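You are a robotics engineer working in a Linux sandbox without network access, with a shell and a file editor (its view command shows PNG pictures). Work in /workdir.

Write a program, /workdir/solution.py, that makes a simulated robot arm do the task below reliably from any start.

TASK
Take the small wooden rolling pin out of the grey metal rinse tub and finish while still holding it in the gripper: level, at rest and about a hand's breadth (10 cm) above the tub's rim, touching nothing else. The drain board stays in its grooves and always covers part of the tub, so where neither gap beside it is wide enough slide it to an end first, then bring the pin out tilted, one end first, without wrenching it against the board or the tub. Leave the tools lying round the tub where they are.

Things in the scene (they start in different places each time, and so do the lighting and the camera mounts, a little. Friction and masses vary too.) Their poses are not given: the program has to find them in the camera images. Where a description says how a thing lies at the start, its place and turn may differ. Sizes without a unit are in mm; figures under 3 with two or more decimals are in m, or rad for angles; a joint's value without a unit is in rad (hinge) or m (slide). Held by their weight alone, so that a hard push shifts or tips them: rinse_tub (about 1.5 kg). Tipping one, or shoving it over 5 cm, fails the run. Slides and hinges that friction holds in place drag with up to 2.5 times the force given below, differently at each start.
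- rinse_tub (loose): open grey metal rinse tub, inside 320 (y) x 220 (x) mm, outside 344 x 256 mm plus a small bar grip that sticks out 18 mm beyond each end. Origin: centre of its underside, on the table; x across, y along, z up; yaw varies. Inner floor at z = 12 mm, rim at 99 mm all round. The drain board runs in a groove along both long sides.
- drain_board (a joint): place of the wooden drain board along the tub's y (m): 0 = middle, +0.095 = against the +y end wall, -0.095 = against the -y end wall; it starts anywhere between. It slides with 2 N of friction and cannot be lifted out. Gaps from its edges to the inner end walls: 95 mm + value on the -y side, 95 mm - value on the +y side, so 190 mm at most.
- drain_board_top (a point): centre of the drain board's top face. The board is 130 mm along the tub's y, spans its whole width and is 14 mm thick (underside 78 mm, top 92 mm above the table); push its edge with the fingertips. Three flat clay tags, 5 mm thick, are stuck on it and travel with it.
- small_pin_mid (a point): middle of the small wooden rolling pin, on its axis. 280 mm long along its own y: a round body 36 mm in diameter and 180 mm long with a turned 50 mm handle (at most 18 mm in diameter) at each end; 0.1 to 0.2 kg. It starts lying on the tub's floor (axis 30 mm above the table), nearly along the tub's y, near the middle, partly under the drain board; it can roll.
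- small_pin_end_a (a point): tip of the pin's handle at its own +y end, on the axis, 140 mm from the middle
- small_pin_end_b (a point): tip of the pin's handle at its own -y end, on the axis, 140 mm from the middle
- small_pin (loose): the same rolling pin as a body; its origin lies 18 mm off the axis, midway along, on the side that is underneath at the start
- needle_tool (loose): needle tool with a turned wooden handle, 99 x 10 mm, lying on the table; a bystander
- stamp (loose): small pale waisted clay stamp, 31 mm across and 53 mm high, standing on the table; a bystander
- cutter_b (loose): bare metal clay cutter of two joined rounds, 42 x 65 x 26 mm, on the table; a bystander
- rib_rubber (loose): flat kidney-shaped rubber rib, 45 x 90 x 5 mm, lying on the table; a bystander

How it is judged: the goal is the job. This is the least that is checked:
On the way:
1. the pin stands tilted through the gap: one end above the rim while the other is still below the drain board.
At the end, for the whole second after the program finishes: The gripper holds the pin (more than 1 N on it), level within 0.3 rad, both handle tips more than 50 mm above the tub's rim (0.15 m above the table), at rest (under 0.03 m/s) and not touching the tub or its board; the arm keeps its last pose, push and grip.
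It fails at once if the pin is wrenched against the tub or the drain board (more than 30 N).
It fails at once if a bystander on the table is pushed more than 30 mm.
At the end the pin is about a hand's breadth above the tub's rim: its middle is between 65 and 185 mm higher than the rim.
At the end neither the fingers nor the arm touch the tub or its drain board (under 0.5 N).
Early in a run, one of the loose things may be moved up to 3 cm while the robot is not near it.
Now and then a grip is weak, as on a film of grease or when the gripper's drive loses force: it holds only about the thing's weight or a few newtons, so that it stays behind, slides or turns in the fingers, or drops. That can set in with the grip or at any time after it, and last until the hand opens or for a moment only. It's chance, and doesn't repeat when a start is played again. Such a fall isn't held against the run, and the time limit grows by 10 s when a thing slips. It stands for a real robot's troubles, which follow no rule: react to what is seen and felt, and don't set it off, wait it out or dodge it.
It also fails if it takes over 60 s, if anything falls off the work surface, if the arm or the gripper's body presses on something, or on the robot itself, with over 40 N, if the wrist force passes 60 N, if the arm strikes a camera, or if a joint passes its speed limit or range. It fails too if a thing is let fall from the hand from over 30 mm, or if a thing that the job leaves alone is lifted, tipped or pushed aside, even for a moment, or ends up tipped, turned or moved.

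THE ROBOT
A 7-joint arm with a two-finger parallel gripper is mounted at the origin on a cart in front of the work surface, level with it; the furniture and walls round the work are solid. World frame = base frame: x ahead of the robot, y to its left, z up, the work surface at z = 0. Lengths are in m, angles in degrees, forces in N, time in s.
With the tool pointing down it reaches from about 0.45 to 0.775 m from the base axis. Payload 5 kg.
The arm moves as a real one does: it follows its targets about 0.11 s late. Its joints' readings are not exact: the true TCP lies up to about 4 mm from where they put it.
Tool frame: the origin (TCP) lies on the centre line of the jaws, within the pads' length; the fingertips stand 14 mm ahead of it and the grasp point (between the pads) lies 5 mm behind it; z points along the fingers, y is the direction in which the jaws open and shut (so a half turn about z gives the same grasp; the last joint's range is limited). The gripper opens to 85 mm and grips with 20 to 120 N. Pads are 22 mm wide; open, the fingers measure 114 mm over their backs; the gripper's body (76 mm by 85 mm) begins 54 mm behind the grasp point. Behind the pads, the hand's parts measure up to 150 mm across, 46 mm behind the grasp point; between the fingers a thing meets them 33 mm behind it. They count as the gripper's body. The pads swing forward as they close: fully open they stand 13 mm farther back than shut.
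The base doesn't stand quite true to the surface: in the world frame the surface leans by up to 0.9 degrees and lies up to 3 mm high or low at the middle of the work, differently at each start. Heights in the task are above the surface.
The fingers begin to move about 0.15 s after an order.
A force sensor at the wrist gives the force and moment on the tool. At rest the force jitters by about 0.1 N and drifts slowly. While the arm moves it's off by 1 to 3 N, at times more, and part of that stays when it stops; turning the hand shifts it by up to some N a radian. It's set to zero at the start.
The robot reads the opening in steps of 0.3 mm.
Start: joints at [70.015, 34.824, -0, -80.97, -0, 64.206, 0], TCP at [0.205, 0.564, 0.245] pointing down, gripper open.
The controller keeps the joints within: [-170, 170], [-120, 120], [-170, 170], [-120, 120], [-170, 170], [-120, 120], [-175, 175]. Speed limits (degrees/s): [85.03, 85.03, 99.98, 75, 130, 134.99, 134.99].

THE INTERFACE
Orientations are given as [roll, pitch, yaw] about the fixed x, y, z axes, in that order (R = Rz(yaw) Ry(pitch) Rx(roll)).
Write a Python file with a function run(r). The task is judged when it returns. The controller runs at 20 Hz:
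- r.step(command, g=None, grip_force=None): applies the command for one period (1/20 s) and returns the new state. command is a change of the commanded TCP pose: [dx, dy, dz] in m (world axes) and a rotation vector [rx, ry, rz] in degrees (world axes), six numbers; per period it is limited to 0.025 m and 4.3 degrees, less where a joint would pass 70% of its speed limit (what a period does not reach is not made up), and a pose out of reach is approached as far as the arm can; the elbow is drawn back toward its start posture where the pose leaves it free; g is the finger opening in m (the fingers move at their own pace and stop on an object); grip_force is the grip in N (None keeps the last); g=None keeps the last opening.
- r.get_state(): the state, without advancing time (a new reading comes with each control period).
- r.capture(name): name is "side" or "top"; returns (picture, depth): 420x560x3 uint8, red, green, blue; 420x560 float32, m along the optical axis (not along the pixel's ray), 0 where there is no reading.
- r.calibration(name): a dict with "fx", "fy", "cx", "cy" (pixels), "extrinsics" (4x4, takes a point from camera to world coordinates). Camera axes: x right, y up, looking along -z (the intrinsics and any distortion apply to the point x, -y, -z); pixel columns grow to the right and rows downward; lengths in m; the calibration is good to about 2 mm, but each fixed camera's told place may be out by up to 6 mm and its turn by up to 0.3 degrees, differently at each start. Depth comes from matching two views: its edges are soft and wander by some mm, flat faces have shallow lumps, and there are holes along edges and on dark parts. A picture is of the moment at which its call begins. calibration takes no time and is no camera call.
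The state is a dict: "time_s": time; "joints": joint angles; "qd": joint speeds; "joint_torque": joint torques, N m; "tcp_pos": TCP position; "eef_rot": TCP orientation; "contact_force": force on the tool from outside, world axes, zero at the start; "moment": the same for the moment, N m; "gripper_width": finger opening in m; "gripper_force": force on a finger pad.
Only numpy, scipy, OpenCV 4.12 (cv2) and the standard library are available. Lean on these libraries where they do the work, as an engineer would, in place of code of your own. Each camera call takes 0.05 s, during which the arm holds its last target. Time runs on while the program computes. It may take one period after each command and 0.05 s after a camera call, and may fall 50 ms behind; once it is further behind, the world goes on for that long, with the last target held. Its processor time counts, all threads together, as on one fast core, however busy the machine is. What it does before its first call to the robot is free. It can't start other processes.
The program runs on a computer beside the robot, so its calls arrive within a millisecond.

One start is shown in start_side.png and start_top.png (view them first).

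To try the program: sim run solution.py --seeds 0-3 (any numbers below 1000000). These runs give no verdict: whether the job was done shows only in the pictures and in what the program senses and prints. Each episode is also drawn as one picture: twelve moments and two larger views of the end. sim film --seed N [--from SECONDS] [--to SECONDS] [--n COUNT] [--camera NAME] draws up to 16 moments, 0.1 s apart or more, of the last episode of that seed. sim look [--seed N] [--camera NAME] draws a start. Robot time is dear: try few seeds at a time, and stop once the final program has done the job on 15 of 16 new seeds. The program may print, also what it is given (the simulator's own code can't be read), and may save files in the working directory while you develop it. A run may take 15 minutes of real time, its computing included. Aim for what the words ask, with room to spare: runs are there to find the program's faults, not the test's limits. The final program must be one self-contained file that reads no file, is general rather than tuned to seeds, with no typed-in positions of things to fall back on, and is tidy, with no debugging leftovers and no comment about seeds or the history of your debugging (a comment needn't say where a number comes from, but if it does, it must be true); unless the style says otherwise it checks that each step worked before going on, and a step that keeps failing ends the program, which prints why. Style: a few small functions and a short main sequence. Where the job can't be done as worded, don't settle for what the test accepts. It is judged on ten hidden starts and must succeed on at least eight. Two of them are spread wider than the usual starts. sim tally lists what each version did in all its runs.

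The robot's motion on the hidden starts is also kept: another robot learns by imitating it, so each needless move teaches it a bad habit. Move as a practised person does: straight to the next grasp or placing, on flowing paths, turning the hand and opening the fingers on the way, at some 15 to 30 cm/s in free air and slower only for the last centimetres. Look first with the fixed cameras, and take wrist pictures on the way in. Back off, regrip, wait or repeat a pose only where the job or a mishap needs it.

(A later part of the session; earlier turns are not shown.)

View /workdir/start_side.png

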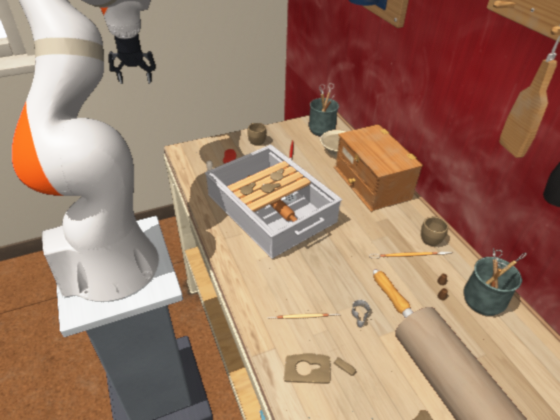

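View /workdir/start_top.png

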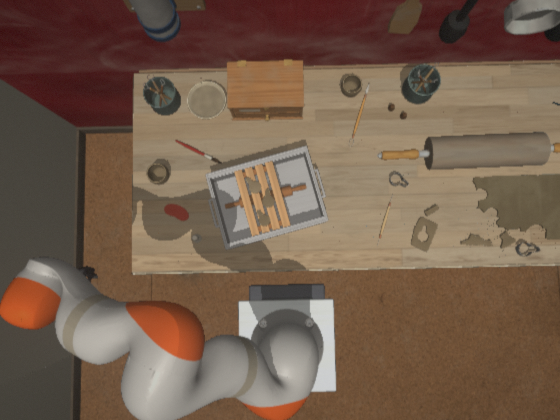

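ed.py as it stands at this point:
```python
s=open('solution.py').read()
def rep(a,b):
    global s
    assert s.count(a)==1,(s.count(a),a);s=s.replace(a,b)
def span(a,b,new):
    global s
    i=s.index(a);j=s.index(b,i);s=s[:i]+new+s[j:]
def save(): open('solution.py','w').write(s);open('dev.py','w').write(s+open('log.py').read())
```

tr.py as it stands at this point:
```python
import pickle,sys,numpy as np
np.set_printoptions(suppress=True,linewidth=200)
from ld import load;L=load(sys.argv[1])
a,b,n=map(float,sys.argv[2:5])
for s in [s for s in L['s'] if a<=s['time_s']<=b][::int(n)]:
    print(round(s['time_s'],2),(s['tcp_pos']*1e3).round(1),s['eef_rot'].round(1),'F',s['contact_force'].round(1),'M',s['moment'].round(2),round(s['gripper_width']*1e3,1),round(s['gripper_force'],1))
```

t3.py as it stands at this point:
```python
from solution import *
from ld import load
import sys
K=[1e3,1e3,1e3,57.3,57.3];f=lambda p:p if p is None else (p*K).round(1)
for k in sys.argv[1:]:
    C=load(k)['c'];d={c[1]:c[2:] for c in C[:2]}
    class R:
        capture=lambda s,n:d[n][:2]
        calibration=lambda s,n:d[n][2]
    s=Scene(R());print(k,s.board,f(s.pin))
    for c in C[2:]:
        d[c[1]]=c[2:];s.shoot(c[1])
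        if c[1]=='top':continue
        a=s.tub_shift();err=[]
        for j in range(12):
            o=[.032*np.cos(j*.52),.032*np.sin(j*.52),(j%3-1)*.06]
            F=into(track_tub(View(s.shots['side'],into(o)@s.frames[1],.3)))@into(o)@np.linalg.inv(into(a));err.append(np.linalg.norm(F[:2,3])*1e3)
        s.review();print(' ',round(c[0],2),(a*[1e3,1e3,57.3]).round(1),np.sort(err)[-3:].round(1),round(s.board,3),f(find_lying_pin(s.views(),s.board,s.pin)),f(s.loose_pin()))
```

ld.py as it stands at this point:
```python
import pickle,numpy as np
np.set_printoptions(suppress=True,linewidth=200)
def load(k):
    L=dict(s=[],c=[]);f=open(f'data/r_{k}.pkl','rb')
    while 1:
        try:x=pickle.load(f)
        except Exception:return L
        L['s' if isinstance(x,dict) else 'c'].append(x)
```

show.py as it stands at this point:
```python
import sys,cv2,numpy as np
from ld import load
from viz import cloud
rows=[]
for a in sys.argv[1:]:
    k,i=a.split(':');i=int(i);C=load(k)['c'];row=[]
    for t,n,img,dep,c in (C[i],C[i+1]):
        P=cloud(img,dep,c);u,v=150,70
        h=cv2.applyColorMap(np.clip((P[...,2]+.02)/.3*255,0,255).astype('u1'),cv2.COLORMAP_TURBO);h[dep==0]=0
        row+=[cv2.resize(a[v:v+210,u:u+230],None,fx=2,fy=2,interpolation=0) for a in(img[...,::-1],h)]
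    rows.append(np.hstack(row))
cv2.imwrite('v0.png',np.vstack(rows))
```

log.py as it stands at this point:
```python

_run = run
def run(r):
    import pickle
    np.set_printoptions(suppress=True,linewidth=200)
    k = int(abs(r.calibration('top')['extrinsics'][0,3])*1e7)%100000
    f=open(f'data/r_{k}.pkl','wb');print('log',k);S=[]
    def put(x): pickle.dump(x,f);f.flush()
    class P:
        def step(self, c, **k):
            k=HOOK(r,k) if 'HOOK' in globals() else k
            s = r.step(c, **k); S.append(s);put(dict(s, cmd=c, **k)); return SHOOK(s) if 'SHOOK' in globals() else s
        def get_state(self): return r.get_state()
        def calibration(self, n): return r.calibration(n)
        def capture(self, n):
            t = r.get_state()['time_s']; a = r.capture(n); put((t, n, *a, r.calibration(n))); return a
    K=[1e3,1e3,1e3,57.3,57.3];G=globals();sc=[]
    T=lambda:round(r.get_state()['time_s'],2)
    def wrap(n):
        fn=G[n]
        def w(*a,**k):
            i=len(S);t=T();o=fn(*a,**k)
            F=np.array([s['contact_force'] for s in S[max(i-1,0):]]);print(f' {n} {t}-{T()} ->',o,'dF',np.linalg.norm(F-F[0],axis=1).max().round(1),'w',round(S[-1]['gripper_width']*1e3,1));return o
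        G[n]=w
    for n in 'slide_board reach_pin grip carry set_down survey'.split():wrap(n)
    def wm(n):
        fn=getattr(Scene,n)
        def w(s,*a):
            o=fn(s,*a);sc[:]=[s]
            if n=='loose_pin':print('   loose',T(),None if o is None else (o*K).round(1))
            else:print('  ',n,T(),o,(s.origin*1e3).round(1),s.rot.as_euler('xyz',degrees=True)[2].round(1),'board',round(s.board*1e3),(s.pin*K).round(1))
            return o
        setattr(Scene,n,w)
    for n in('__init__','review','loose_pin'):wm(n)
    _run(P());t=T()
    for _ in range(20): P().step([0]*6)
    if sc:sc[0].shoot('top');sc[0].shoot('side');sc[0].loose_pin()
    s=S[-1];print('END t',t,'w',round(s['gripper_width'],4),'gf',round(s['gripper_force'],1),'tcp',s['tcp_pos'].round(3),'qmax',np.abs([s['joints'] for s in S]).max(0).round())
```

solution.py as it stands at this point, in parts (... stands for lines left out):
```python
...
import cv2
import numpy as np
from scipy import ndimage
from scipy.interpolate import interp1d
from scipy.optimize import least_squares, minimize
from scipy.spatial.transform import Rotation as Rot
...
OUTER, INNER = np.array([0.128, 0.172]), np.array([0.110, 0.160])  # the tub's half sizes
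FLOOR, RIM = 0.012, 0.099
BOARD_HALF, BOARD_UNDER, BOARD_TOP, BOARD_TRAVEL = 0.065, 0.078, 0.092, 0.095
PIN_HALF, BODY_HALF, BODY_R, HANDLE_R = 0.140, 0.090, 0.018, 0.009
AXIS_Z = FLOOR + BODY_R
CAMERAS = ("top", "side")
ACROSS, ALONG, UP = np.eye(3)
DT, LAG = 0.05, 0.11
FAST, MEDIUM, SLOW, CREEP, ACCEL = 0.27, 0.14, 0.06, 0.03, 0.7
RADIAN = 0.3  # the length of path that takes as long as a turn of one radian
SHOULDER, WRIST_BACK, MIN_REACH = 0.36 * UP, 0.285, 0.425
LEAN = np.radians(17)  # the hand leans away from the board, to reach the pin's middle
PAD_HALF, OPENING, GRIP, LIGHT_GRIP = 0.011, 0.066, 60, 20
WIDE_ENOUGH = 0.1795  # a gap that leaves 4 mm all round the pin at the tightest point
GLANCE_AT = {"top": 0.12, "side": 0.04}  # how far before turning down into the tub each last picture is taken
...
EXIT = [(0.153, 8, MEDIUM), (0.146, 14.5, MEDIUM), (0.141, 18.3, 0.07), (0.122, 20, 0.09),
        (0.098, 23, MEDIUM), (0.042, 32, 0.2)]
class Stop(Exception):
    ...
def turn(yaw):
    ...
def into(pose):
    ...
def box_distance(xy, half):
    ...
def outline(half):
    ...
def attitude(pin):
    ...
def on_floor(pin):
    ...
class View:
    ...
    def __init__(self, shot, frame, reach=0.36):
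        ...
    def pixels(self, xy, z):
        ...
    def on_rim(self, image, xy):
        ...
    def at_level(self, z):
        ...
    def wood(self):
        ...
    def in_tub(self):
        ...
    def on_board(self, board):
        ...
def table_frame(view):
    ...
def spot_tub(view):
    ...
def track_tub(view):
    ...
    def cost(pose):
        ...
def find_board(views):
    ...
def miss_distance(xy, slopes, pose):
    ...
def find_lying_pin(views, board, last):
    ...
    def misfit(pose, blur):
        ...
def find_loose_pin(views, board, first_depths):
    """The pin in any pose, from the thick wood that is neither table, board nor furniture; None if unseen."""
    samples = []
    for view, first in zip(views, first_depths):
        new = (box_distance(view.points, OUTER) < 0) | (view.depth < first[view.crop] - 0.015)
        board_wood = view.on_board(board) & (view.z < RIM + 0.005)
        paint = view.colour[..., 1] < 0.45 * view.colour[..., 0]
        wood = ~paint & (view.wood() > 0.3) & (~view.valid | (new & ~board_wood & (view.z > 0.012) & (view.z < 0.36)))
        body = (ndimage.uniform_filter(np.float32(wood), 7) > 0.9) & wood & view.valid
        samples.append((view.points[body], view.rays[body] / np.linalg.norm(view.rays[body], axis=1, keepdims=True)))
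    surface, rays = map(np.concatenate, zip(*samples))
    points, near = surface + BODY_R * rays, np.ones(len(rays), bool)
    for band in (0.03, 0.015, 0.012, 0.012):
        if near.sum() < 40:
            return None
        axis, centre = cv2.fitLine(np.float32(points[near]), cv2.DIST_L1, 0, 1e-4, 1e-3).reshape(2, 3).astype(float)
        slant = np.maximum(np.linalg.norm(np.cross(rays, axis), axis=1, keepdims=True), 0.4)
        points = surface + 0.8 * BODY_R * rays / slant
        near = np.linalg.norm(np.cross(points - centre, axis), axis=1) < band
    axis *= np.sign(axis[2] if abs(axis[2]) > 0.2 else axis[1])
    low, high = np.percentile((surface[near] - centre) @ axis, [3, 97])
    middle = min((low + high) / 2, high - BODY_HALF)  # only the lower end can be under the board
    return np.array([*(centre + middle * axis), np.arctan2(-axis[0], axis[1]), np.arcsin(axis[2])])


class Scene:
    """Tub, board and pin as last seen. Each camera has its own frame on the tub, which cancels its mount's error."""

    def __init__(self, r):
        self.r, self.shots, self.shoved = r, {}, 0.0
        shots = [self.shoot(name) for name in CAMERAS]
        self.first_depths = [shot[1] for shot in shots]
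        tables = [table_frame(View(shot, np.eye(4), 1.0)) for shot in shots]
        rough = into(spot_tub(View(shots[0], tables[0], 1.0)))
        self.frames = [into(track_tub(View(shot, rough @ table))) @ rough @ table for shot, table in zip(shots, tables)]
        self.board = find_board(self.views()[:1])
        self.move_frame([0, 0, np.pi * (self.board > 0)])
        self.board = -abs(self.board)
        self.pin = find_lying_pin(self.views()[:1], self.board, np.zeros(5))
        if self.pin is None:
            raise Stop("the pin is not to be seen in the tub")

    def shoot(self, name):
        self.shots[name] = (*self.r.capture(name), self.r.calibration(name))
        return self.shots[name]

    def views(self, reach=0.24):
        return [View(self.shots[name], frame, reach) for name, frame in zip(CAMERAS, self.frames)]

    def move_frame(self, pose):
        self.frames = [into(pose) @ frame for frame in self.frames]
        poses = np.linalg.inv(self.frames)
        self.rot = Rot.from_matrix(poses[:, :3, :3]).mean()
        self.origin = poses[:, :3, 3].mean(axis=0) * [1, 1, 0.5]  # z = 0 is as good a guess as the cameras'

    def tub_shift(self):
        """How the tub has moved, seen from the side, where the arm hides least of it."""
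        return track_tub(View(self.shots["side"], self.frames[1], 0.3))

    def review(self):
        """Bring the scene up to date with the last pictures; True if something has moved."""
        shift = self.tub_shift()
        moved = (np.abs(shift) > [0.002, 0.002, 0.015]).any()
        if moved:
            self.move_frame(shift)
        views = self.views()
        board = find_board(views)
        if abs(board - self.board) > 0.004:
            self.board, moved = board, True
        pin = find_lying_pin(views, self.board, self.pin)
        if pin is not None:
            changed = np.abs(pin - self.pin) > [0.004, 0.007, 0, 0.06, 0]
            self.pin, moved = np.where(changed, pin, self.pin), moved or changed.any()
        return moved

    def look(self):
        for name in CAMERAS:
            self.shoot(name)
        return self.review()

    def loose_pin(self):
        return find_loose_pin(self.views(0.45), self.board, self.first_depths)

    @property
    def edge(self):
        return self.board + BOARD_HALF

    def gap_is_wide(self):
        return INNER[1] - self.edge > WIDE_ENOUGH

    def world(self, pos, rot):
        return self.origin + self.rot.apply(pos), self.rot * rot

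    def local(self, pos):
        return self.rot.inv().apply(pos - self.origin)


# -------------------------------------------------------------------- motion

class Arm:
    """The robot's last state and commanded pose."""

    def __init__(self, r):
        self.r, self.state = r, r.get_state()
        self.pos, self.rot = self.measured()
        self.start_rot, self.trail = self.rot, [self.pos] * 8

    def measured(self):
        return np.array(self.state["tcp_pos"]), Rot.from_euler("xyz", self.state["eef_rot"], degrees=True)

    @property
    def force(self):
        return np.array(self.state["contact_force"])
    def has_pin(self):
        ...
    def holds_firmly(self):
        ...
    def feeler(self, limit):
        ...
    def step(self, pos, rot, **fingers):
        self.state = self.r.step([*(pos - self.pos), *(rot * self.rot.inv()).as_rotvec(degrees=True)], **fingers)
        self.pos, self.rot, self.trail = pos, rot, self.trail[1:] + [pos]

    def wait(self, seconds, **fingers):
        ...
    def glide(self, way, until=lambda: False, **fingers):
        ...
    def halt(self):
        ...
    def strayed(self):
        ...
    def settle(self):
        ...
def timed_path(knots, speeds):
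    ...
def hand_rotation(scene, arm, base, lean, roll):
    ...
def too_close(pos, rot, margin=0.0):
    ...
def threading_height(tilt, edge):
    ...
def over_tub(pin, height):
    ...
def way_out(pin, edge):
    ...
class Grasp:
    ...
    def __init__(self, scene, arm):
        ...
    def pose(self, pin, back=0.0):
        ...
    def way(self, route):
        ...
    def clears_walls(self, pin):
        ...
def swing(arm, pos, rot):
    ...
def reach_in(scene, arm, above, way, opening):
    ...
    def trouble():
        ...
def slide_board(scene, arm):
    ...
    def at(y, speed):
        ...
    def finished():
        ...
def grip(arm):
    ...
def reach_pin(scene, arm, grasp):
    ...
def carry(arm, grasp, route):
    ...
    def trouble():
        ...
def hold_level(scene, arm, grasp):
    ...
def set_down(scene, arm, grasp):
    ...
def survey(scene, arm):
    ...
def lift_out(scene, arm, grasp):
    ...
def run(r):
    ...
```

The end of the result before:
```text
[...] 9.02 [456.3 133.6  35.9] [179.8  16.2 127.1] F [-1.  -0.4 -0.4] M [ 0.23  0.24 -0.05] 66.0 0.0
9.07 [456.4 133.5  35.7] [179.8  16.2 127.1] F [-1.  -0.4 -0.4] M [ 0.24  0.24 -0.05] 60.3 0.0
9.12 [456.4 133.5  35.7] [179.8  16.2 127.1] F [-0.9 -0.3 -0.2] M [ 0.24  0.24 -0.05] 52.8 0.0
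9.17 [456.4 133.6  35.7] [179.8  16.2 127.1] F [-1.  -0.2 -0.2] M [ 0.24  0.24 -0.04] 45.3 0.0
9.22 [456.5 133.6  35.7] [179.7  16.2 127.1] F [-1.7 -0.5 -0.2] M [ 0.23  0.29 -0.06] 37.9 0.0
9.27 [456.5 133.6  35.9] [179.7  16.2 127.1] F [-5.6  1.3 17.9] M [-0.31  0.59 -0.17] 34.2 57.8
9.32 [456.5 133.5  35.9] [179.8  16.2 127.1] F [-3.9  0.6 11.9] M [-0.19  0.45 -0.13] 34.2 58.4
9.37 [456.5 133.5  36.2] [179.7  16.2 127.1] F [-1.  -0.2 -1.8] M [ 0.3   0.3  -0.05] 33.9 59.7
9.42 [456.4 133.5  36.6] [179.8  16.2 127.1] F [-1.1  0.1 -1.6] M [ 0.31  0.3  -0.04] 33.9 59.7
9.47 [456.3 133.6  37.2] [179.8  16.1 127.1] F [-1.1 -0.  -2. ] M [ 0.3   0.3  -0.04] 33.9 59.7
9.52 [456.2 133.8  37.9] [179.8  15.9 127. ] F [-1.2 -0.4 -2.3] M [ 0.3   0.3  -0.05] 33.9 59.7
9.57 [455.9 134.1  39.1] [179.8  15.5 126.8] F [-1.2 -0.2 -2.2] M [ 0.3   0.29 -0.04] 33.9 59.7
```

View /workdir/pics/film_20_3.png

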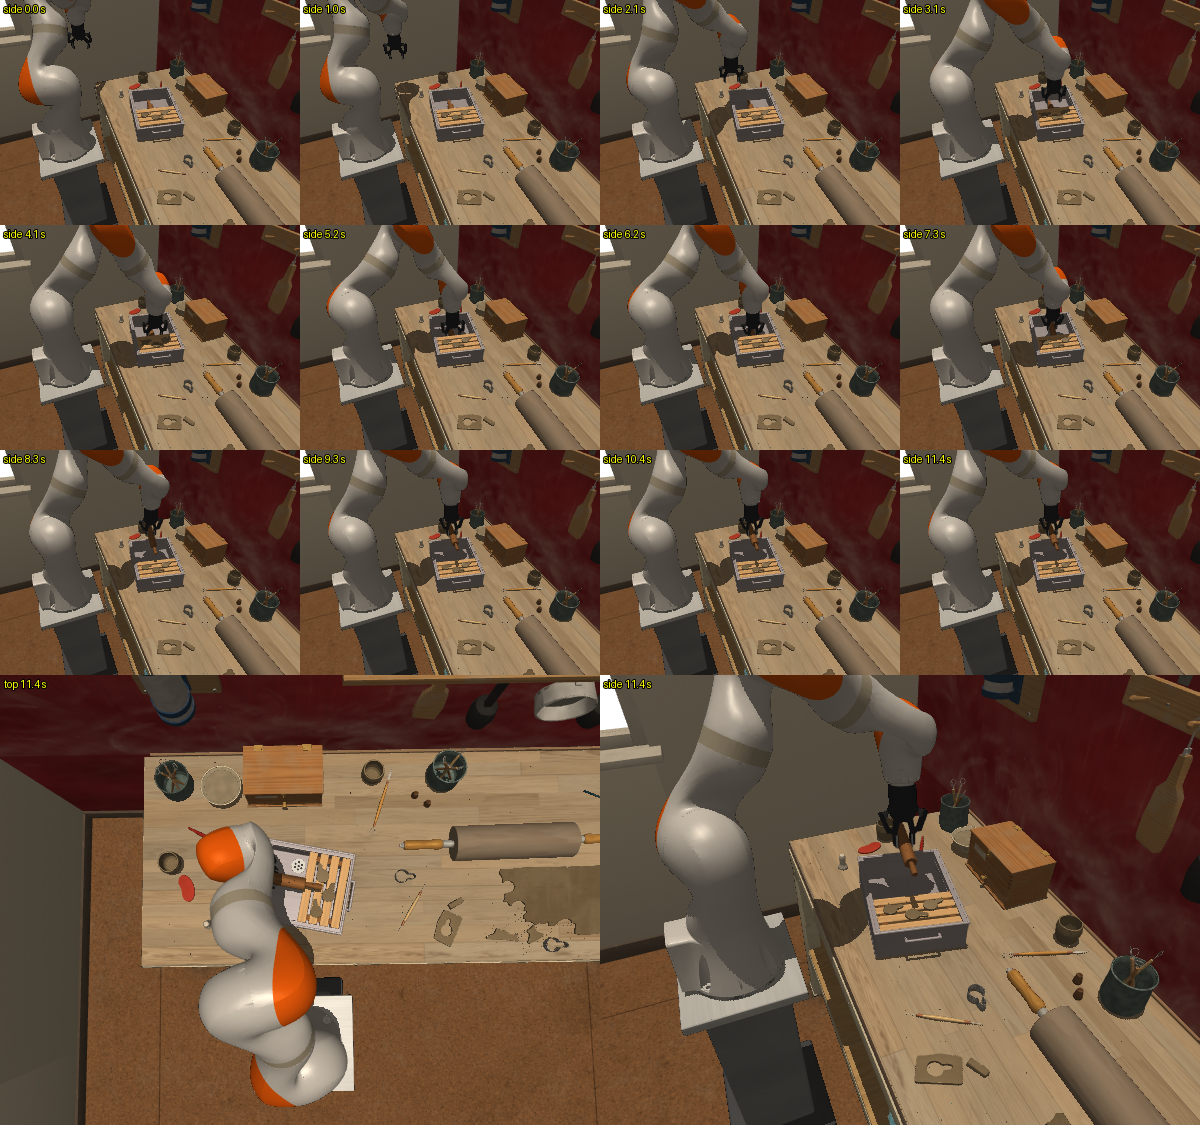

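```bash
cd /workdir; sed -i "s/def get_state(self): return r.get_state()/def get_state(self): return SHOOK(r.get_state()) if 'SHOOK' in globals() else r.get_state()/" log.py; python3 - <<'E'
from ed import *
rep('''    """The robot's last state and commanded pose."""''','''    """The robot's readings and its commanded pose."""''')
rep("self.r, self.state = r, r.get_state()","self.r = r")
rep("    def measured(self):","    @property\n    def state(self):\n        return self.r.get_state()\n\n    def measured(self):")
rep("self.state = self.r.step(","self.r.step(")
rep("self.board, moved = board, True","self.board, moved = board, moved or abs(board - self.board) > 0.007")
save()
E
sim run dev.py --seeds 6-15 | grep -v -e film_ -e ' printed'
```

```text
seed 6: ran (10.45 s, 0.1 s of it while the program computed)
  peaks (forces smoothed over 0.04 s; joint_speed as a share of its limit): {'wrist_N': 13.37, 'joint_speed': 0.45}
    log 72147
       __init__ 0.2 None [447.9 -41.1   2.9] 177.1 board -93 [-9.1 -6.8 30.   1.2  0. ]
       review 3.1 False [447.9 -41.1   2.9] 177.1 board -93 [-9.1 -6.8 30.   1.2  0. ]
     reach_pin 0.2-4.45 -> True dF 3.2 w 66.0
     grip 4.45-4.95 -> True dF 17.3 w 33.9
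     carry 4.95-7.8 -> True dF 2.8 w 33.9
       loose 8.0 [-16.1  51.8 209.7   1.9   0. ]
    done: the pin is held level above the tub
       loose 9.15 [-15.6  49.9 210.3   0.7   0.5]
    END t 8.05 w 0.0339 gf 59.7 tcp [ 0.459 -0.103  0.216] qmax [ 70.  44.  18. 114.  23.  64. 124.]
seed 7: ran (11.99 s, 0.09 s of it while the program computed)
  peaks (forces smoothed over 0.04 s; joint_speed as a share of its limit): {'wrist_N': 11.32, 'joint_speed': 0.46}
    log 35287
       __init__ 0.19 None [539.8  63.1   1.5] -20.8 board -37 [ 16.7 -12.5  30.    2.2   0. ]
       review 2.59 False [539.8  63.1   1.5] -20.8 board -37 [ 16.7 -12.5  30.    2.2   0. ]
       review 4.79 True [538.   60.3   1.4] -21.0 board -95 [ 16.7 -12.5  30.    2.2   0. ]
     slide_board 0.19-4.79 -> None dF 11.3 w 66.0
     reach_pin 4.79-5.94 -> True dF 11.4 w 66.0
     grip 5.94-6.44 -> True dF 10.7 w 34.2
     carry 6.44-9.34 -> True dF 3.0 w 34.2
       loose 9.54 [  9.5  17.4 209.   -0.9   4. ]
    done: the pin is held level above the tub
       loose 10.69 [  9.6   8.5 207.3  -0.4   5. ]
    END t 9.59 w 0.0342 gf 59.7 tcp [0.571 0.115 0.215] qmax [ 70.  53.  10. 100.  10.  72.  68.]
seed 8: ran (11.69 s, 0.09 s of it while the program computed)
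  peaks (forces smoothed over 0.04 s; joint_speed as a share of its limit): {'wrist_N': 12.34, 'joint_speed': 0.67}
    log 87264
       __init__ 0.19 None [493.   43.7  -1.1] -167.4 board -70 [ 7.9  0.6 30.  -3.   0. ]
       review 2.79 False [493.   43.7  -1.1] -167.4 board -75 [ 7.9  0.6 30.  -3.   0. ]
       review 4.54 True [493.   43.7  -1.1] -167.4 board -95 [ 7.9  0.6 30.  -3.   0. ]
     slide_board 0.19-4.54 -> None dF 7.3 w 66.0
     reach_pin 4.54-5.69 -> True dF 8.1 w 66.0
     grip 5.69-6.19 -> True dF 16.2 w 33.9
     carry 6.19-9.04 -> True dF 3.2 w 33.9
       loose 9.24 [ 15.   36.  207.2  -0.7   3.3]
    done: the pin is held level above the tub
       loose 10.39 [ 14.2  31.5 207.   -0.8   3.1]
    END t 9.29 w 0.0339 gf 59.8 tcp [ 0.492 -0.01   0.212] qmax [ 70.  47.  13. 112.  16.  64. 121.]
seed 9: ran (12.23 s, 0.08 s of it while the program computed)
  peaks (forces smoothed over 0.04 s; joint_speed as a share of its limit): {'wrist_N': 16.07, 'joint_speed': 0.6}
    log 59289
       __init__ 0.18 None [454.6 -61.4  -1.8] -170.3 board -40 [-17.4  -8.   30.   -3.7   0. ]
       review 3.18 False [454.6 -61.4  -1.8] -170.3 board -45 [-17.4  -8.   30.   -3.7   0. ]
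       review 5.03 True [454.6 -61.4  -1.8] -170.3 board -95 [-17.4  -8.   30.   -3.7   0. ]
     slide_board 0.18-5.03 -> None dF 18.0 w 66.0
     reach_pin 5.03-6.18 -> True dF 19.2 w 66.0
     grip 6.18-6.68 -> True dF 15.3 w 34.2
     carry 6.68-9.58 -> True dF 2.5 w 33.9
       loose 9.78 [-12.8  45.4 207.5  -0.6   4.1]
    done: the pin is held level above the tub
       loose 10.93 [-13.   54.4 207.4  -0.2   3.2]
    END t 9.83 w 0.0339 gf 63.5 tcp [ 0.477 -0.119  0.211] qmax [ 70.  47.  14. 114.  15.  64. 129.]
seed 10: ran (12.77 s, 0.07 s of it while the program computed)
  peaks (forces smoothed over 0.04 s; joint_speed as a share of its limit): {'wrist_N': 11.96, 'joint_speed': 0.66}
    log 12102
       __init__ 0.17 None [511.6 -96.4   1.6] 166.7 board -3 [15.3 -4.6 30.  -0.6  0. ]
       review 3.37 False [511.6 -96.4   1.6] 166.7 board -3 [15.3 -4.6 30.  -0.6  0. ]
       review 5.57 True [511.6 -96.4   1.6] 166.7 board -95 [ 15.3 -12.3  30.   -0.6   0. ]
     slide_board 0.17-5.57 -> None dF 14.4 w 66.0
     reach_pin 5.57-6.72 -> True dF 15.4 w 66.0
     grip 6.72-7.22 -> True dF 15.2 w 33.9
     carry 7.22-10.12 -> True dF 3.2 w 34.7
       loose 10.32 [ 18.   51.6 203.9  -0.8   5.1]
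    done: the pin is held level above the tub
       loose 11.47 [ 18.1  54.5 205.1  -0.1   1.6]
    END t 10.37 w 0.0344 gf 32.3 tcp [ 0.483 -0.158  0.214] qmax [ 70.  47.  12. 113.  17.  64. 113.]
seed 11: ran (15.36 s, 0.16 s of it while the program computed)
  peaks (forces smoothed over 0.04 s; joint_speed as a share of its limit): {'wrist_N': 15.96, 'joint_speed': 0.47}
    log 17762
       __init__ 0.21 None [440.3  73.9  -1. ] 10.1 board -67 [ 18.3 -11.   30.    3.3   0. ]
       review 2.41 False [440.3  73.9  -1. ] 10.1 board -67 [ 18.3 -11.   30.    3.3   0. ]
       review 4.26 True [440.3  73.9  -1. ] 10.1 board -94 [ 18.3 -11.   30.    3.3   0. ]
     slide_board 0.21-4.26 -> None dF 4.2 w 66.0
    the hand met something on its way in
       review 7.01 False [440.3  73.9  -1. ] 10.1 board -94 [ 18.3 -11.   30.    3.3   0. ]
       loose 7.06 [ 16.9 -24.   35.2   3.   -2.9]
     survey 4.46-7.06 -> None dF 4.9 w 66.0
     reach_pin 4.26-7.06 -> False dF 7.4 w 66.0
     reach_pin 7.06-9.31 -> True dF 2.5 w 66.0
     grip 9.31-9.81 -> True dF 20.5 w 33.9
     carry 9.81-12.71 -> True dF 2.8 w 33.9
       loose 12.91 [  6.3 -28.8 210.4  -0.7   0.6]
    done: the pin is held level above the tub
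       loose 14.06 [  6.6 -28.3 211.8  -0.8  -1. ]
    END t 12.96 w 0.0339 gf 59.7 tcp [0.438 0.142 0.212] qmax [ 70.  44.  17. 112.  20.  69.  94.]
seed 12: ran (11.45 s, 0.1 s of it while the program computed)
  peaks (forces smoothed over 0.04 s; joint_speed as a share of its limit): {'wrist_N': 14.05, 'joint_speed': 0.68}
    log 82621
       __init__ 0.2 None [445.1 145.6  -0.7] 6.1 board -28 [-12.4   2.9  30.    3.1   0. ]
       review 2.0 False [445.1 145.6  -0.7] 6.1 board -28 [-12.4   2.9  30.    3.1   0. ]
       review 4.3 True [445.1 145.6  -0.7] 6.1 board -92 [-12.4   2.9  30.    3.1   0. ]
     slide_board 0.2-4.3 -> None dF 7.4 w 66.0
     reach_pin 4.3-5.45 -> True dF 6.9 w 66.0
     grip 5.45-5.95 -> True dF 18.2 w 34.2
     carry 5.95-8.8 -> True dF 2.8 w 34.2
       loose 9.0 [-21.5 -30.7 209.   -1.5   1.4]
    done: the pin is held level above the tub
       loose 10.15 [-21.9 -29.6 210.3  -2.    0.4]
    END t 9.05 w 0.0342 gf 59.8 tcp [0.419 0.197 0.212] qmax [ 70.  45.  13. 114.  16.  64.  82.]
seed 13: ran (11.65 s, 0.1 s of it while the program computed)
  peaks (forces smoothed over 0.04 s; joint_speed as a share of its limit): {'wrist_N': 21.75, 'joint_speed': 0.68}
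    log 95581
       __init__ 0.2 None [439.3  80.5   3.3] 17.7 board -79 [56.3 -1.1 30.  12.2  0. ]
       review 2.45 False [439.3  80.5   3.3] 17.7 board -79 [56.3 -1.1 30.  12.2  0. ]
       review 4.2 True [440.8  78.9   3.3] 17.4 board -94 [56.3 -1.1 30.  12.2  0. ]
     slide_board 0.2-4.2 -> None dF 16.6 w 66.0
     reach_pin 4.2-5.45 -> True dF 14.0 w 85.0
     grip 5.45-6.1 -> True dF 23.1 w 33.6
     carry 6.1-9.0 -> True dF 2.3 w 33.6
       loose 9.2 [  7.  -42.5 204.6  -0.2   5.7]
    done: the pin is held level above the tub
       loose 10.35 [  6.6 -41.6 207.8  -1.5   3.2]
    END t 9.25 w 0.0336 gf 59.8 tcp [0.432 0.132 0.219] qmax [ 70.  42.  18. 116.  23.  64. 109.]
seed 14: ran (12.12 s, 0.07 s of it while the program computed)
  peaks (forces smoothed over 0.04 s; joint_speed as a share of its limit): {'wrist_N': 15.19, 'joint_speed': 0.56}
    log 87330
       __init__ 0.17 None [466.7  58.7  -2.9] -147.7 board -26 [-6.2 -6.2 30.  -0.2  0. ]
       review 2.92 False [466.7  58.7  -2.9] -147.7 board -26 [-6.2 -6.2 30.  -0.2  0. ]
       review 4.97 True [466.7  58.7  -2.9] -147.7 board -95 [-6.2 -6.2 30.  -0.2  0. ]
     slide_board 0.17-4.97 -> None dF 16.3 w 66.0
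     reach_pin 4.97-6.12 -> True dF 17.2 w 66.0
     grip 6.12-6.62 -> True dF 13.0 w 34.2
     carry 6.62-9.47 -> True dF 3.5 w 34.2
       loose 9.68 [ -8.7  48.  209.8   1.    0.6]
    done: the pin is held level above the tub
       loose 10.82 [ -9.1  46.  210.3   0.8   0.3]
    END t 9.72 w 0.0342 gf 59.8 tcp [0.502 0.013 0.21 ] qmax [ 70.  48.  11. 111.  12.  65. 134.]
seed 15: ran (12.48 s, 0.08 s of it while the program computed)
  peaks (forces smoothed over 0.04 s; joint_speed as a share of its limit): {'wrist_N': 21.57, 'joint_speed': 0.69}
    log 97390
       __init__ 0.18 None [503.  -28.5   0.1] 144.9 board -15 [14.8 -5.9 30.  -0.4  0. ]
       review 3.03 False [503.  -28.5   0.1] 144.9 board -15 [14.8 -5.9 30.  -0.4  0. ]
       review 5.33 True [504.3 -26.3   0.1] 144.9 board -95 [14.8 -5.9 30.  -0.4  0. ]
     slide_board 0.18-5.33 -> None dF 23.2 w 66.0
     reach_pin 5.33-6.48 -> True dF 20.5 w 66.0
     grip 6.48-6.98 -> True dF 20.3 w 33.9
     carry 6.98-9.83 -> True dF 3.4 w 33.9
       loose 10.03 [ 18.8  51.  208.5  -0.   -0.3]
    done: the pin is held level above the tub
       loose 11.18 [ 18.9  51.5 208.2  -0.4  -0.5]
    END t 10.08 w 0.0339 gf 59.8 tcp [ 0.459 -0.067  0.213] qmax [ 70.  43.  15. 115.  23.  64.  89.]
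10 run
```

```bash
cd /workdir; python3 tr.py 17762 3.8 4.8 1; echo; python3 tr.py 12102 7 11.5 3; echo; python3 tr.py 95581 5.3 6.3 1; echo; python3 tr.py 82621 3.9 5.2 1;  python3 t3.py 12102; python3 - <<'E'
from ld import *
lim=np.array([85,85,100,75,130,135,135])
for k in(97390,95581,82621,87264):
    S=load(k)['s'];q=np.abs([s['qd'] for s in S])/lim;i,j=np.unravel_index(q.argmax(),q.shape);print(k,S[i]['time_s'],j)
E
python3 show.py 95581:0 95581:4 95581:-2 12102:-2
```

View /workdir/v0.png

```text
3.81 [460.4  64.8  77.7] [179.9   0.3 100.1] F [-0.6  3.1  2.7] M [ 0.54  0.33 -0.12] 66.0 1.6
3.86 [460.6  63.4  77.3] [179.9   0.3 100.1] F [-0.5  3.1  2.9] M [ 0.53  0.34 -0.12] 66.0 1.6
3.91 [460.9  62.1  77.1] [179.9   0.3 100.1] F [-0.5  3.3  2.8] M [ 0.53  0.33 -0.12] 66.0 1.6
3.96 [461.1  60.7  76.8] [179.9   0.3 100.1] F [-0.5  3.4  3.1] M [ 0.53  0.33 -0.13] 66.0 1.6
4.01 [461.4  59.3  76.5] [179.9   0.3 100.1] F [-0.4  3.2  3. ] M [ 0.53  0.33 -0.13] 66.0 1.6
4.06 [461.7  57.9  76.2] [179.9   0.3 100.1] F [-0.8  3.   3. ] M [ 0.53  0.33 -0.12] 66.0 1.6
4.11 [461.9  56.5  75.9] [179.9   0.3 100.1] F [-0.9  2.7  3.1] M [ 0.54  0.32 -0.12] 66.0 1.6
4.16 [462.1  55.1  75.6] [179.9   0.3 100.1] F [-0.8  2.5  2.6] M [ 0.51  0.31 -0.12] 66.0 1.5
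4.31 [462.5  53.4  75.3] [179.9   0.3 100.1] F [-1.6  7.3  8.2] M [ 1.35  0.65 -0.27] 66.0 4.0
4.36 [462.5  53.5  75.3] [179.9   0.4 100.1] F [-1.   5.5  6.4] M [ 1.06  0.56 -0.24] 66.0 3.2
4.41 [462.4  53.7  75.2] [179.9   0.6 100.1] F [ 0.8 -1.6  0.2] M [-0.06 -0.   -0.  ] 66.0 0.0
4.46 [462.2  54.5  75. ] [179.9   1.1 100.2] F [-0.3  2.6  0. ] M [ 0.12  0.03 -0.  ] 66.0 0.0
4.51 [462.1  54.9  75. ] [179.9   1.  100.2] F [-0.1  1.1 -0.3] M [ 0.07  0.02 -0.01] 66.0 0.0
4.56 [462.3  54.2  75.5] [179.9   0.8 100.2] F [ 0.3 -0.7 -0.9] M [-0.02 -0.   -0.01] 66.0 0.0
4.61 [462.3  53.8  76.9] [179.9   0.7 100.1] F [ 0.1 -0.3 -1.4] M [-0.01  0.01 -0.  ] 66.0 0.0
4.66 [462.3  53.7  79.7] [179.9   0.6 100.1] F [ 0.1 -0.1 -1.4] M [ 0.    0.   -0.01] 66.0 0.0
4.71 [462.3  53.7  84.1] [179.9   0.6 100.1] F [-0.  -0.3 -1.5] M [ 0.01  0.01 -0.  ] 66.0 0.0
4.76 [462.3  53.8  89.9] [179.9   0.6 100.1] F [-0.   0.4 -1. ] M [ 0.  0. -0.] 66.0 0.0

7.02 [496.3 -96.   35.8] [-179.1  -17.3   75.8] F [-0.1  0.1 -0. ] M [-0.33  0.07  0.01] 45.3 0.0
7.17 [496.5 -96.1  36.1] [-179.1  -17.3   75.8] F [-1.8 -1.3  9.6] M [0.05 0.36 0.1 ] 33.9 58.6
7.32 [496.2 -96.3  37.2] [-179.1  -17.2   75.8] F [-0.  -0.3 -2. ] M [-0.46  0.09  0.  ] 33.9 59.6
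7.47 [495.4 -99.2  41.2] [-179.   -15.9   75.8] F [-0.1  0.8 -2.9] M [-0.41  0.09  0.01] 34.7 32.9
7.62 [ 494.  -105.8   49.9] [-179.1  -13.    75.9] F [-0.1 -0.1 -1.4] M [-0.34  0.07  0.  ] 34.7 32.3
7.77 [ 492.5 -112.3   58.9] [-179.1   -9.7   75.9] F [-0.1 -0.6 -1.5] M [-0.27  0.05  0.  ] 34.7 32.3
7.92 [ 491.5 -117.1   66.4] [-179.1   -6.2   76. ] F [-0.1 -1.2 -1.2] M [-0.18  0.02  0.  ] 34.7 32.3
8.07 [ 490.9 -120.    71.8] [-179.1   -3.2   76. ] F [ 0.1 -0.2 -1.8] M [-0.09 -0.    0.  ] 34.7 32.3
8.22 [ 490.4 -122.1   75.3] [-179.1   -1.3   76.1] F [-0.9  0.2 -1.8] M [-0.03 -0.01 -0.  ] 34.7 32.3
8.37 [ 489.6 -125.8   79. ] [-179.1    0.4   76.1] F [-0.3  0.8 -1.9] M [ 0.05 -0.03 -0.  ] 34.7 32.3
8.52 [ 487.5 -134.5   83.2] [-179.1    1.8   76.1] F [ 0.4 -0.2 -2. ] M [ 0.05 -0.03 -0.  ] 34.7 32.3
8.67 [ 484.7 -146.1   88.8] [-179.1    3.2   76.1] F [-0.5 -0.3 -1.9] M [ 0.09 -0.04 -0.  ] 34.7 32.3
8.82 [ 481.3 -160.5   97.8] [-179.1    5.    76.2] F [-0.1  0.1 -2.6] M [ 0.12 -0.04 -0.  ] 34.7 32.3
8.97 [ 477.3 -177.   107.6] [-179.1    7.6   76.2] F [-0.7  0.4 -2.7] M [ 0.2  -0.07 -0.  ] 34.7 32.3
9.12 [ 472.6 -196.7  119.5] [-179.1   10.8   76.3] F [ 0.4 -0.  -2.4] M [ 0.27 -0.09 -0.01] 34.7 32.3
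9.27 [ 468.5 -214.3  139.5] [-179.    12.7   76.3] F [-0.5 -1.4 -4. ] M [ 0.27 -0.08 -0.01] 34.7 32.0
9.42 [ 468.7 -216.2  168.2] [-179.1    9.2   76.2] F [-0.7 -1.7  0.3] M [ 0.13 -0.06 -0.  ] 34.7 30.6
9.57 [ 471.6 -204.4  184.4] [-179.     3.    76.2] F [-0.9 -0.5 -1.1] M [ 0.06 -0.04 -0.  ] 34.7 30.2
9.72 [ 475.2 -189.2  194.5] [-179.    -3.7   76.3] F [ 0.3 -0.1 -1.3] M [-0.1  0.  -0. ] 34.7 30.2
9.87 [ 479.  -174.3  203.9] [-179.   -10.2   76.3] F [-0.6 -0.  -1.2] M [-0.25  0.04 -0.01] 34.7 30.2
10.02 [ 481.7 -163.8  210.8] [-179.   -14.9   76.4] F [-0.9  0.4 -2.2] M [-0.36  0.06 -0.  ] 34.7 30.2
10.17 [ 482.9 -159.   213.9] [-179.1  -17.    76.4] F [-0.2 -0.1 -1.4] M [-0.41  0.08  0.  ] 34.7 30.2
10.42 [ 483.2 -158.2  214.4] [-179.1  -17.3   76.4] F [ 0.1  0.1 -1.9] M [-0.45  0.09  0.  ] 34.4 32.3
10.57 [ 483.2 -158.2  214.4] [-179.1  -17.3   76.4] F [-0.   0.1 -2. ] M [-0.45  0.09  0.  ] 34.4 32.3
10.72 [ 483.2 -158.1  214.4] [-179.1  -17.3   76.4] F [-0.1  0.  -1.9] M [-0.44  0.09  0.  ] 34.4 32.3
10.87 [ 483.2 -158.2  214.4] [-179.1  -17.3   76.4] F [-0.1  0.  -1.8] M [-0.45  0.09  0.  ] 34.4 32.3
11.02 [ 483.1 -158.1  214.4] [-179.1  -17.3   76.4] F [-0.1  0.  -1.9] M [-0.45  0.09  0.01] 34.4 32.3
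11.17 [ 483.2 -158.1  214.4] [-179.1  -17.3   76.4] F [ 0.   0.1 -1.9] M [-0.45  0.09  0.01] 34.4 32.3
11.32 [ 483.2 -158.1  214.4] [-179.1  -17.3   76.4] F [-0.  -0.  -1.9] M [-0.45  0.09  0.01] 34.4 32.3

5.3 [473.4  95.6  50.8] [174.3  16.2 117.8] F [ 0.2  0.1 -0.2] M [ 0.22  0.24 -0.01] 85.0 0.0
5.35 [474.   94.9  48. ] [174.3  16.2 117.8] F [-0.  -0.8  0.4] M [ 0.22  0.24 -0.01] 85.0 0.0
5.4 [474.7  94.4  45.3] [174.3  16.2 117.8] F [-0.3 -0.9 -0.4] M [0.22 0.24 0.  ] 85.0 0.0
5.45 [475.2  93.8  42.7] [174.3  16.2 117.8] F [-0.3  0.1 -0.9] M [ 0.22  0.25 -0.01] 85.0 0.0
5.5 [475.6  93.4  40.9] [174.3  16.2 117.8] F [-0.  -0.5 -0.8] M [ 0.22  0.24 -0.  ] 85.0 0.0
5.55 [475.8  93.2  40. ] [174.3  16.2 117.8] F [ 0.1 -0.6 -0.5] M [ 0.23  0.24 -0.01] 85.0 0.0
5.6 [475.9  93.1  39.7] [174.3  16.2 117.8] F [ 0.1 -0.4 -0.2] M [ 0.22  0.24 -0.01] 85.0 0.0
5.65 [475.9  93.1  39.6] [174.3  16.2 117.8] F [-0.  -0.4 -0.2] M [ 0.22  0.24 -0.01] 79.5 0.0
5.7 [476.   93.1  39.6] [174.3  16.2 117.8] F [ 0.  -0.4 -0.1] M [ 0.23  0.24 -0.  ] 72.9 0.0
5.75 [476.   93.2  39.6] [174.3  16.2 117.8] F [2.4 0.6 1.6] M [ 0.3  -0.04  0.06] 65.7 0.4
5.8 [476.1  93.2  39.6] [174.3  16.2 117.8] F [ 0.7 -0.   0.5] M [0.29 0.1  0.05] 58.5 0.4
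5.85 [476.1  93.2  39.6] [174.3  16.2 117.8] F [ 0.3 -0.1  0.6] M [0.26 0.1  0.04] 51.1 0.3
5.9 [476.1  93.2  39.6] [174.3  16.2 117.8] F [ 0.5 -0.   0.7] M [0.26 0.12 0.03] 43.3 0.2
5.95 [476.1  93.2  39.6] [174.3  16.2 117.8] F [0.5 1.1 4. ] M [-0.02  0.51 -0.06] 35.6 4.4
6.0 [476.2  93.2  39.9] [174.3  16.2 117.8] F [-4.6  1.5 21.7] M [-0.35  0.4  -0.09] 33.9 57.5
6.05 [476.2  93.2  39.9] [174.3  16.2 117.8] F [-3.7  0.9 15.8] M [-0.21  0.35 -0.06] 33.9 58.0
6.1 [476.1  93.2  40.1] [174.3  16.2 117.8] F [ 0.  -0.4 -2.2] M [0.31 0.33 0.  ] 33.6 59.7
6.15 [476.   93.1  40.6] [174.3  16.2 117.8] F [ 0.2 -0.3 -1.9] M [ 0.29  0.33 -0.01] 33.6 59.7
6.2 [475.8  93.2  41.2] [174.3  16.1 117.8] F [ 0.1 -0.  -1.9] M [ 0.3   0.32 -0.  ] 33.6 59.7
6.25 [475.4  93.4  41.9] [174.3  15.9 117.8] F [ 0.3 -0.  -2.3] M [ 0.31  0.32 -0.01] 33.6 59.7
6.3 [474.6  93.7  43.2] [174.3  15.5 117.8] F [ 0.1  0.2 -2.7] M [0.31 0.32 0.  ] 33.6 59.7

3.9 [433.9 131.   76.7] [179.5   0.4  96.1] F [0.1 4.2 3.6] M [ 0.73 -0.19  0.15] 66.0 1.9
3.95 [434.1 129.5  76.6] [179.5   0.4  96.1] F [0.2 4.2 4.2] M [ 0.73 -0.19  0.15] 66.0 1.9
4.0 [434.3 128.1  76.4] [179.5   0.4  96.1] F [0.3 4.3 4.5] M [ 0.73 -0.19  0.15] 66.0 1.9
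4.05 [434.4 126.6  76.3] [179.5   0.4  96.1] F [-0.2  4.4  4.3] M [ 0.74 -0.17  0.14] 66.0 1.9
4.1 [434.6 125.2  76.1] [179.5   0.4  96.1] F [0.  4.4 4.4] M [ 0.73 -0.17  0.15] 66.0 1.9
4.15 [434.7 123.8  75.9] [179.5   0.4  96.1] F [-0.1  4.   3.7] M [ 0.73 -0.17  0.15] 66.0 1.9
4.2 [434.8 122.4  75.8] [179.6   0.4  96.1] F [-0.1  4.   3.9] M [ 0.71 -0.17  0.14] 66.0 1.9
4.35 [435.1 120.3  75.5] [179.5   0.4  96.1] F [0.2 3.5 3.8] M [ 0.69 -0.17  0.15] 66.0 1.9
4.4 [435.  120.4  75.5] [179.6   0.5  96.1] F [0.5 1.8 2.7] M [ 0.42 -0.14  0.09] 66.0 1.2
4.45 [434.9 120.6  75.4] [179.6   0.8  96.1] F [ 0.1 -1.4  0.1] M [-0.05  0.01  0.01] 66.0 0.0
4.5 [434.6 121.7  75.2] [179.6   1.2  96.1] F [ 0.  -1.7  0.1] M [-0.05 -0.    0.  ] 66.0 0.0
4.55 [434.4 123.5  75. ] [179.6   2.   96.3] F [ 0.2 -1.6  0.3] M [-0.03 -0.    0.01] 66.0 0.0
4.6 [434.  126.1  74.7] [179.6   3.   96.5] F [ 0.1 -1.6  0.3] M [-0.    0.    0.01] 66.0 0.0
4.65 [433.6 129.4  74.3] [179.6   4.4  96.7] F [-0.1 -1.6 -0. ] M [ 0.02 -0.    0.01] 66.0 0.0
4.7 [433.1 133.4  73.8] [179.6   6.   97. ] F [ 0.7 -1.4  0.4] M [0.07 0.02 0.  ] 66.0 0.0
4.75 [432.5 138.   73.4] [179.6   7.8  97.3] F [-0.  -0.8 -0.3] M [0.12 0.02 0.01] 66.0 0.0
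4.8 [431.8 142.9  72.8] [179.6   9.7  97.7] F [-0.1  0.2 -0.3] M [0.21 0.03 0.02] 66.0 0.0
4.85 [431.2 147.8  72.1] [179.6  11.6  98. ] F [0.  0.6 0.8] M [0.28 0.05 0.01] 66.0 0.0
4.9 [430.7 152.   71.1] [179.6  13.4  98.4] F [-0.4  1.6  0.2] M [0.33 0.05 0.02] 66.0 0.0
4.95 [430.4 155.4  69.6] [179.6  14.8  98.6] F [-0.2  2.3  1. ] M [0.35 0.07 0.01] 66.0 0.0
5.0 [430.2 157.7  66.9] [179.6  16.   98.8] F [-0.   2.4  1.2] M [0.42 0.08 0.02] 66.0 0.0
5.05 [430.3 158.6  62.7] [179.6  16.7  99. ] F [-0.6  2.4  0.3] M [0.43 0.08 0.02] 66.0 0.0
5.1 [430.4 157.7  58. ] [179.6  17.1  99. ] F [-0.7  0.1 -1.1] M [0.37 0.08 0.01] 66.0 0.0
5.15 [430.5 156.5  54. ] [179.6  17.2  99. ] F [-0.4  0.3 -0.6] M [ 0.33  0.07 -0.  ] 66.0 0.0
5.2 [430.8 155.4  50.7] [179.6  17.2  99. ] F [-0.5  0.1 -0.6] M [0.33 0.07 0.02] 66.0 0.0
12102 -0.0030000000000000027 [15.3 -4.6 30.  -0.6  0. ]
  3.32 [ 0.3 -0.6  0.1] [0.1 0.1 0.2] -0.003 [13.7 -6.6 30.  -0.8  0. ] [  10.7  133.    10.1 -177.3   15.1]
  4.52 [ 0.1 -0.5  0. ] [0.1 0.1 0.1] -0.026 [13.6 -8.  30.  -0.9  0. ] [15.8 -5.5 40.9  1.5 -9.8]
  5.52 [ 0.2 -1.7 -0.1] [0.1 0.1 0.2] -0.095 [ 13.5 -12.6  30.   -1.    0. ] [ 14.  -11.1  32.7  -0.8  -0.9]
  10.27 [ 0.  -1.5 -0.3] [0.1 0.1 0.2] -0.095 None [ 18.   51.6 203.9  -0.8   5.1]
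  11.42 [ 0.  -1.4 -0.3] [0.1 0.1 0.1] -0.095 None [ 18.1  54.5 205.1  -0.1   1.6]
97390 5.8333 0
95581 4.75 0
82621 4.75 0
87264 4.9917 0
```

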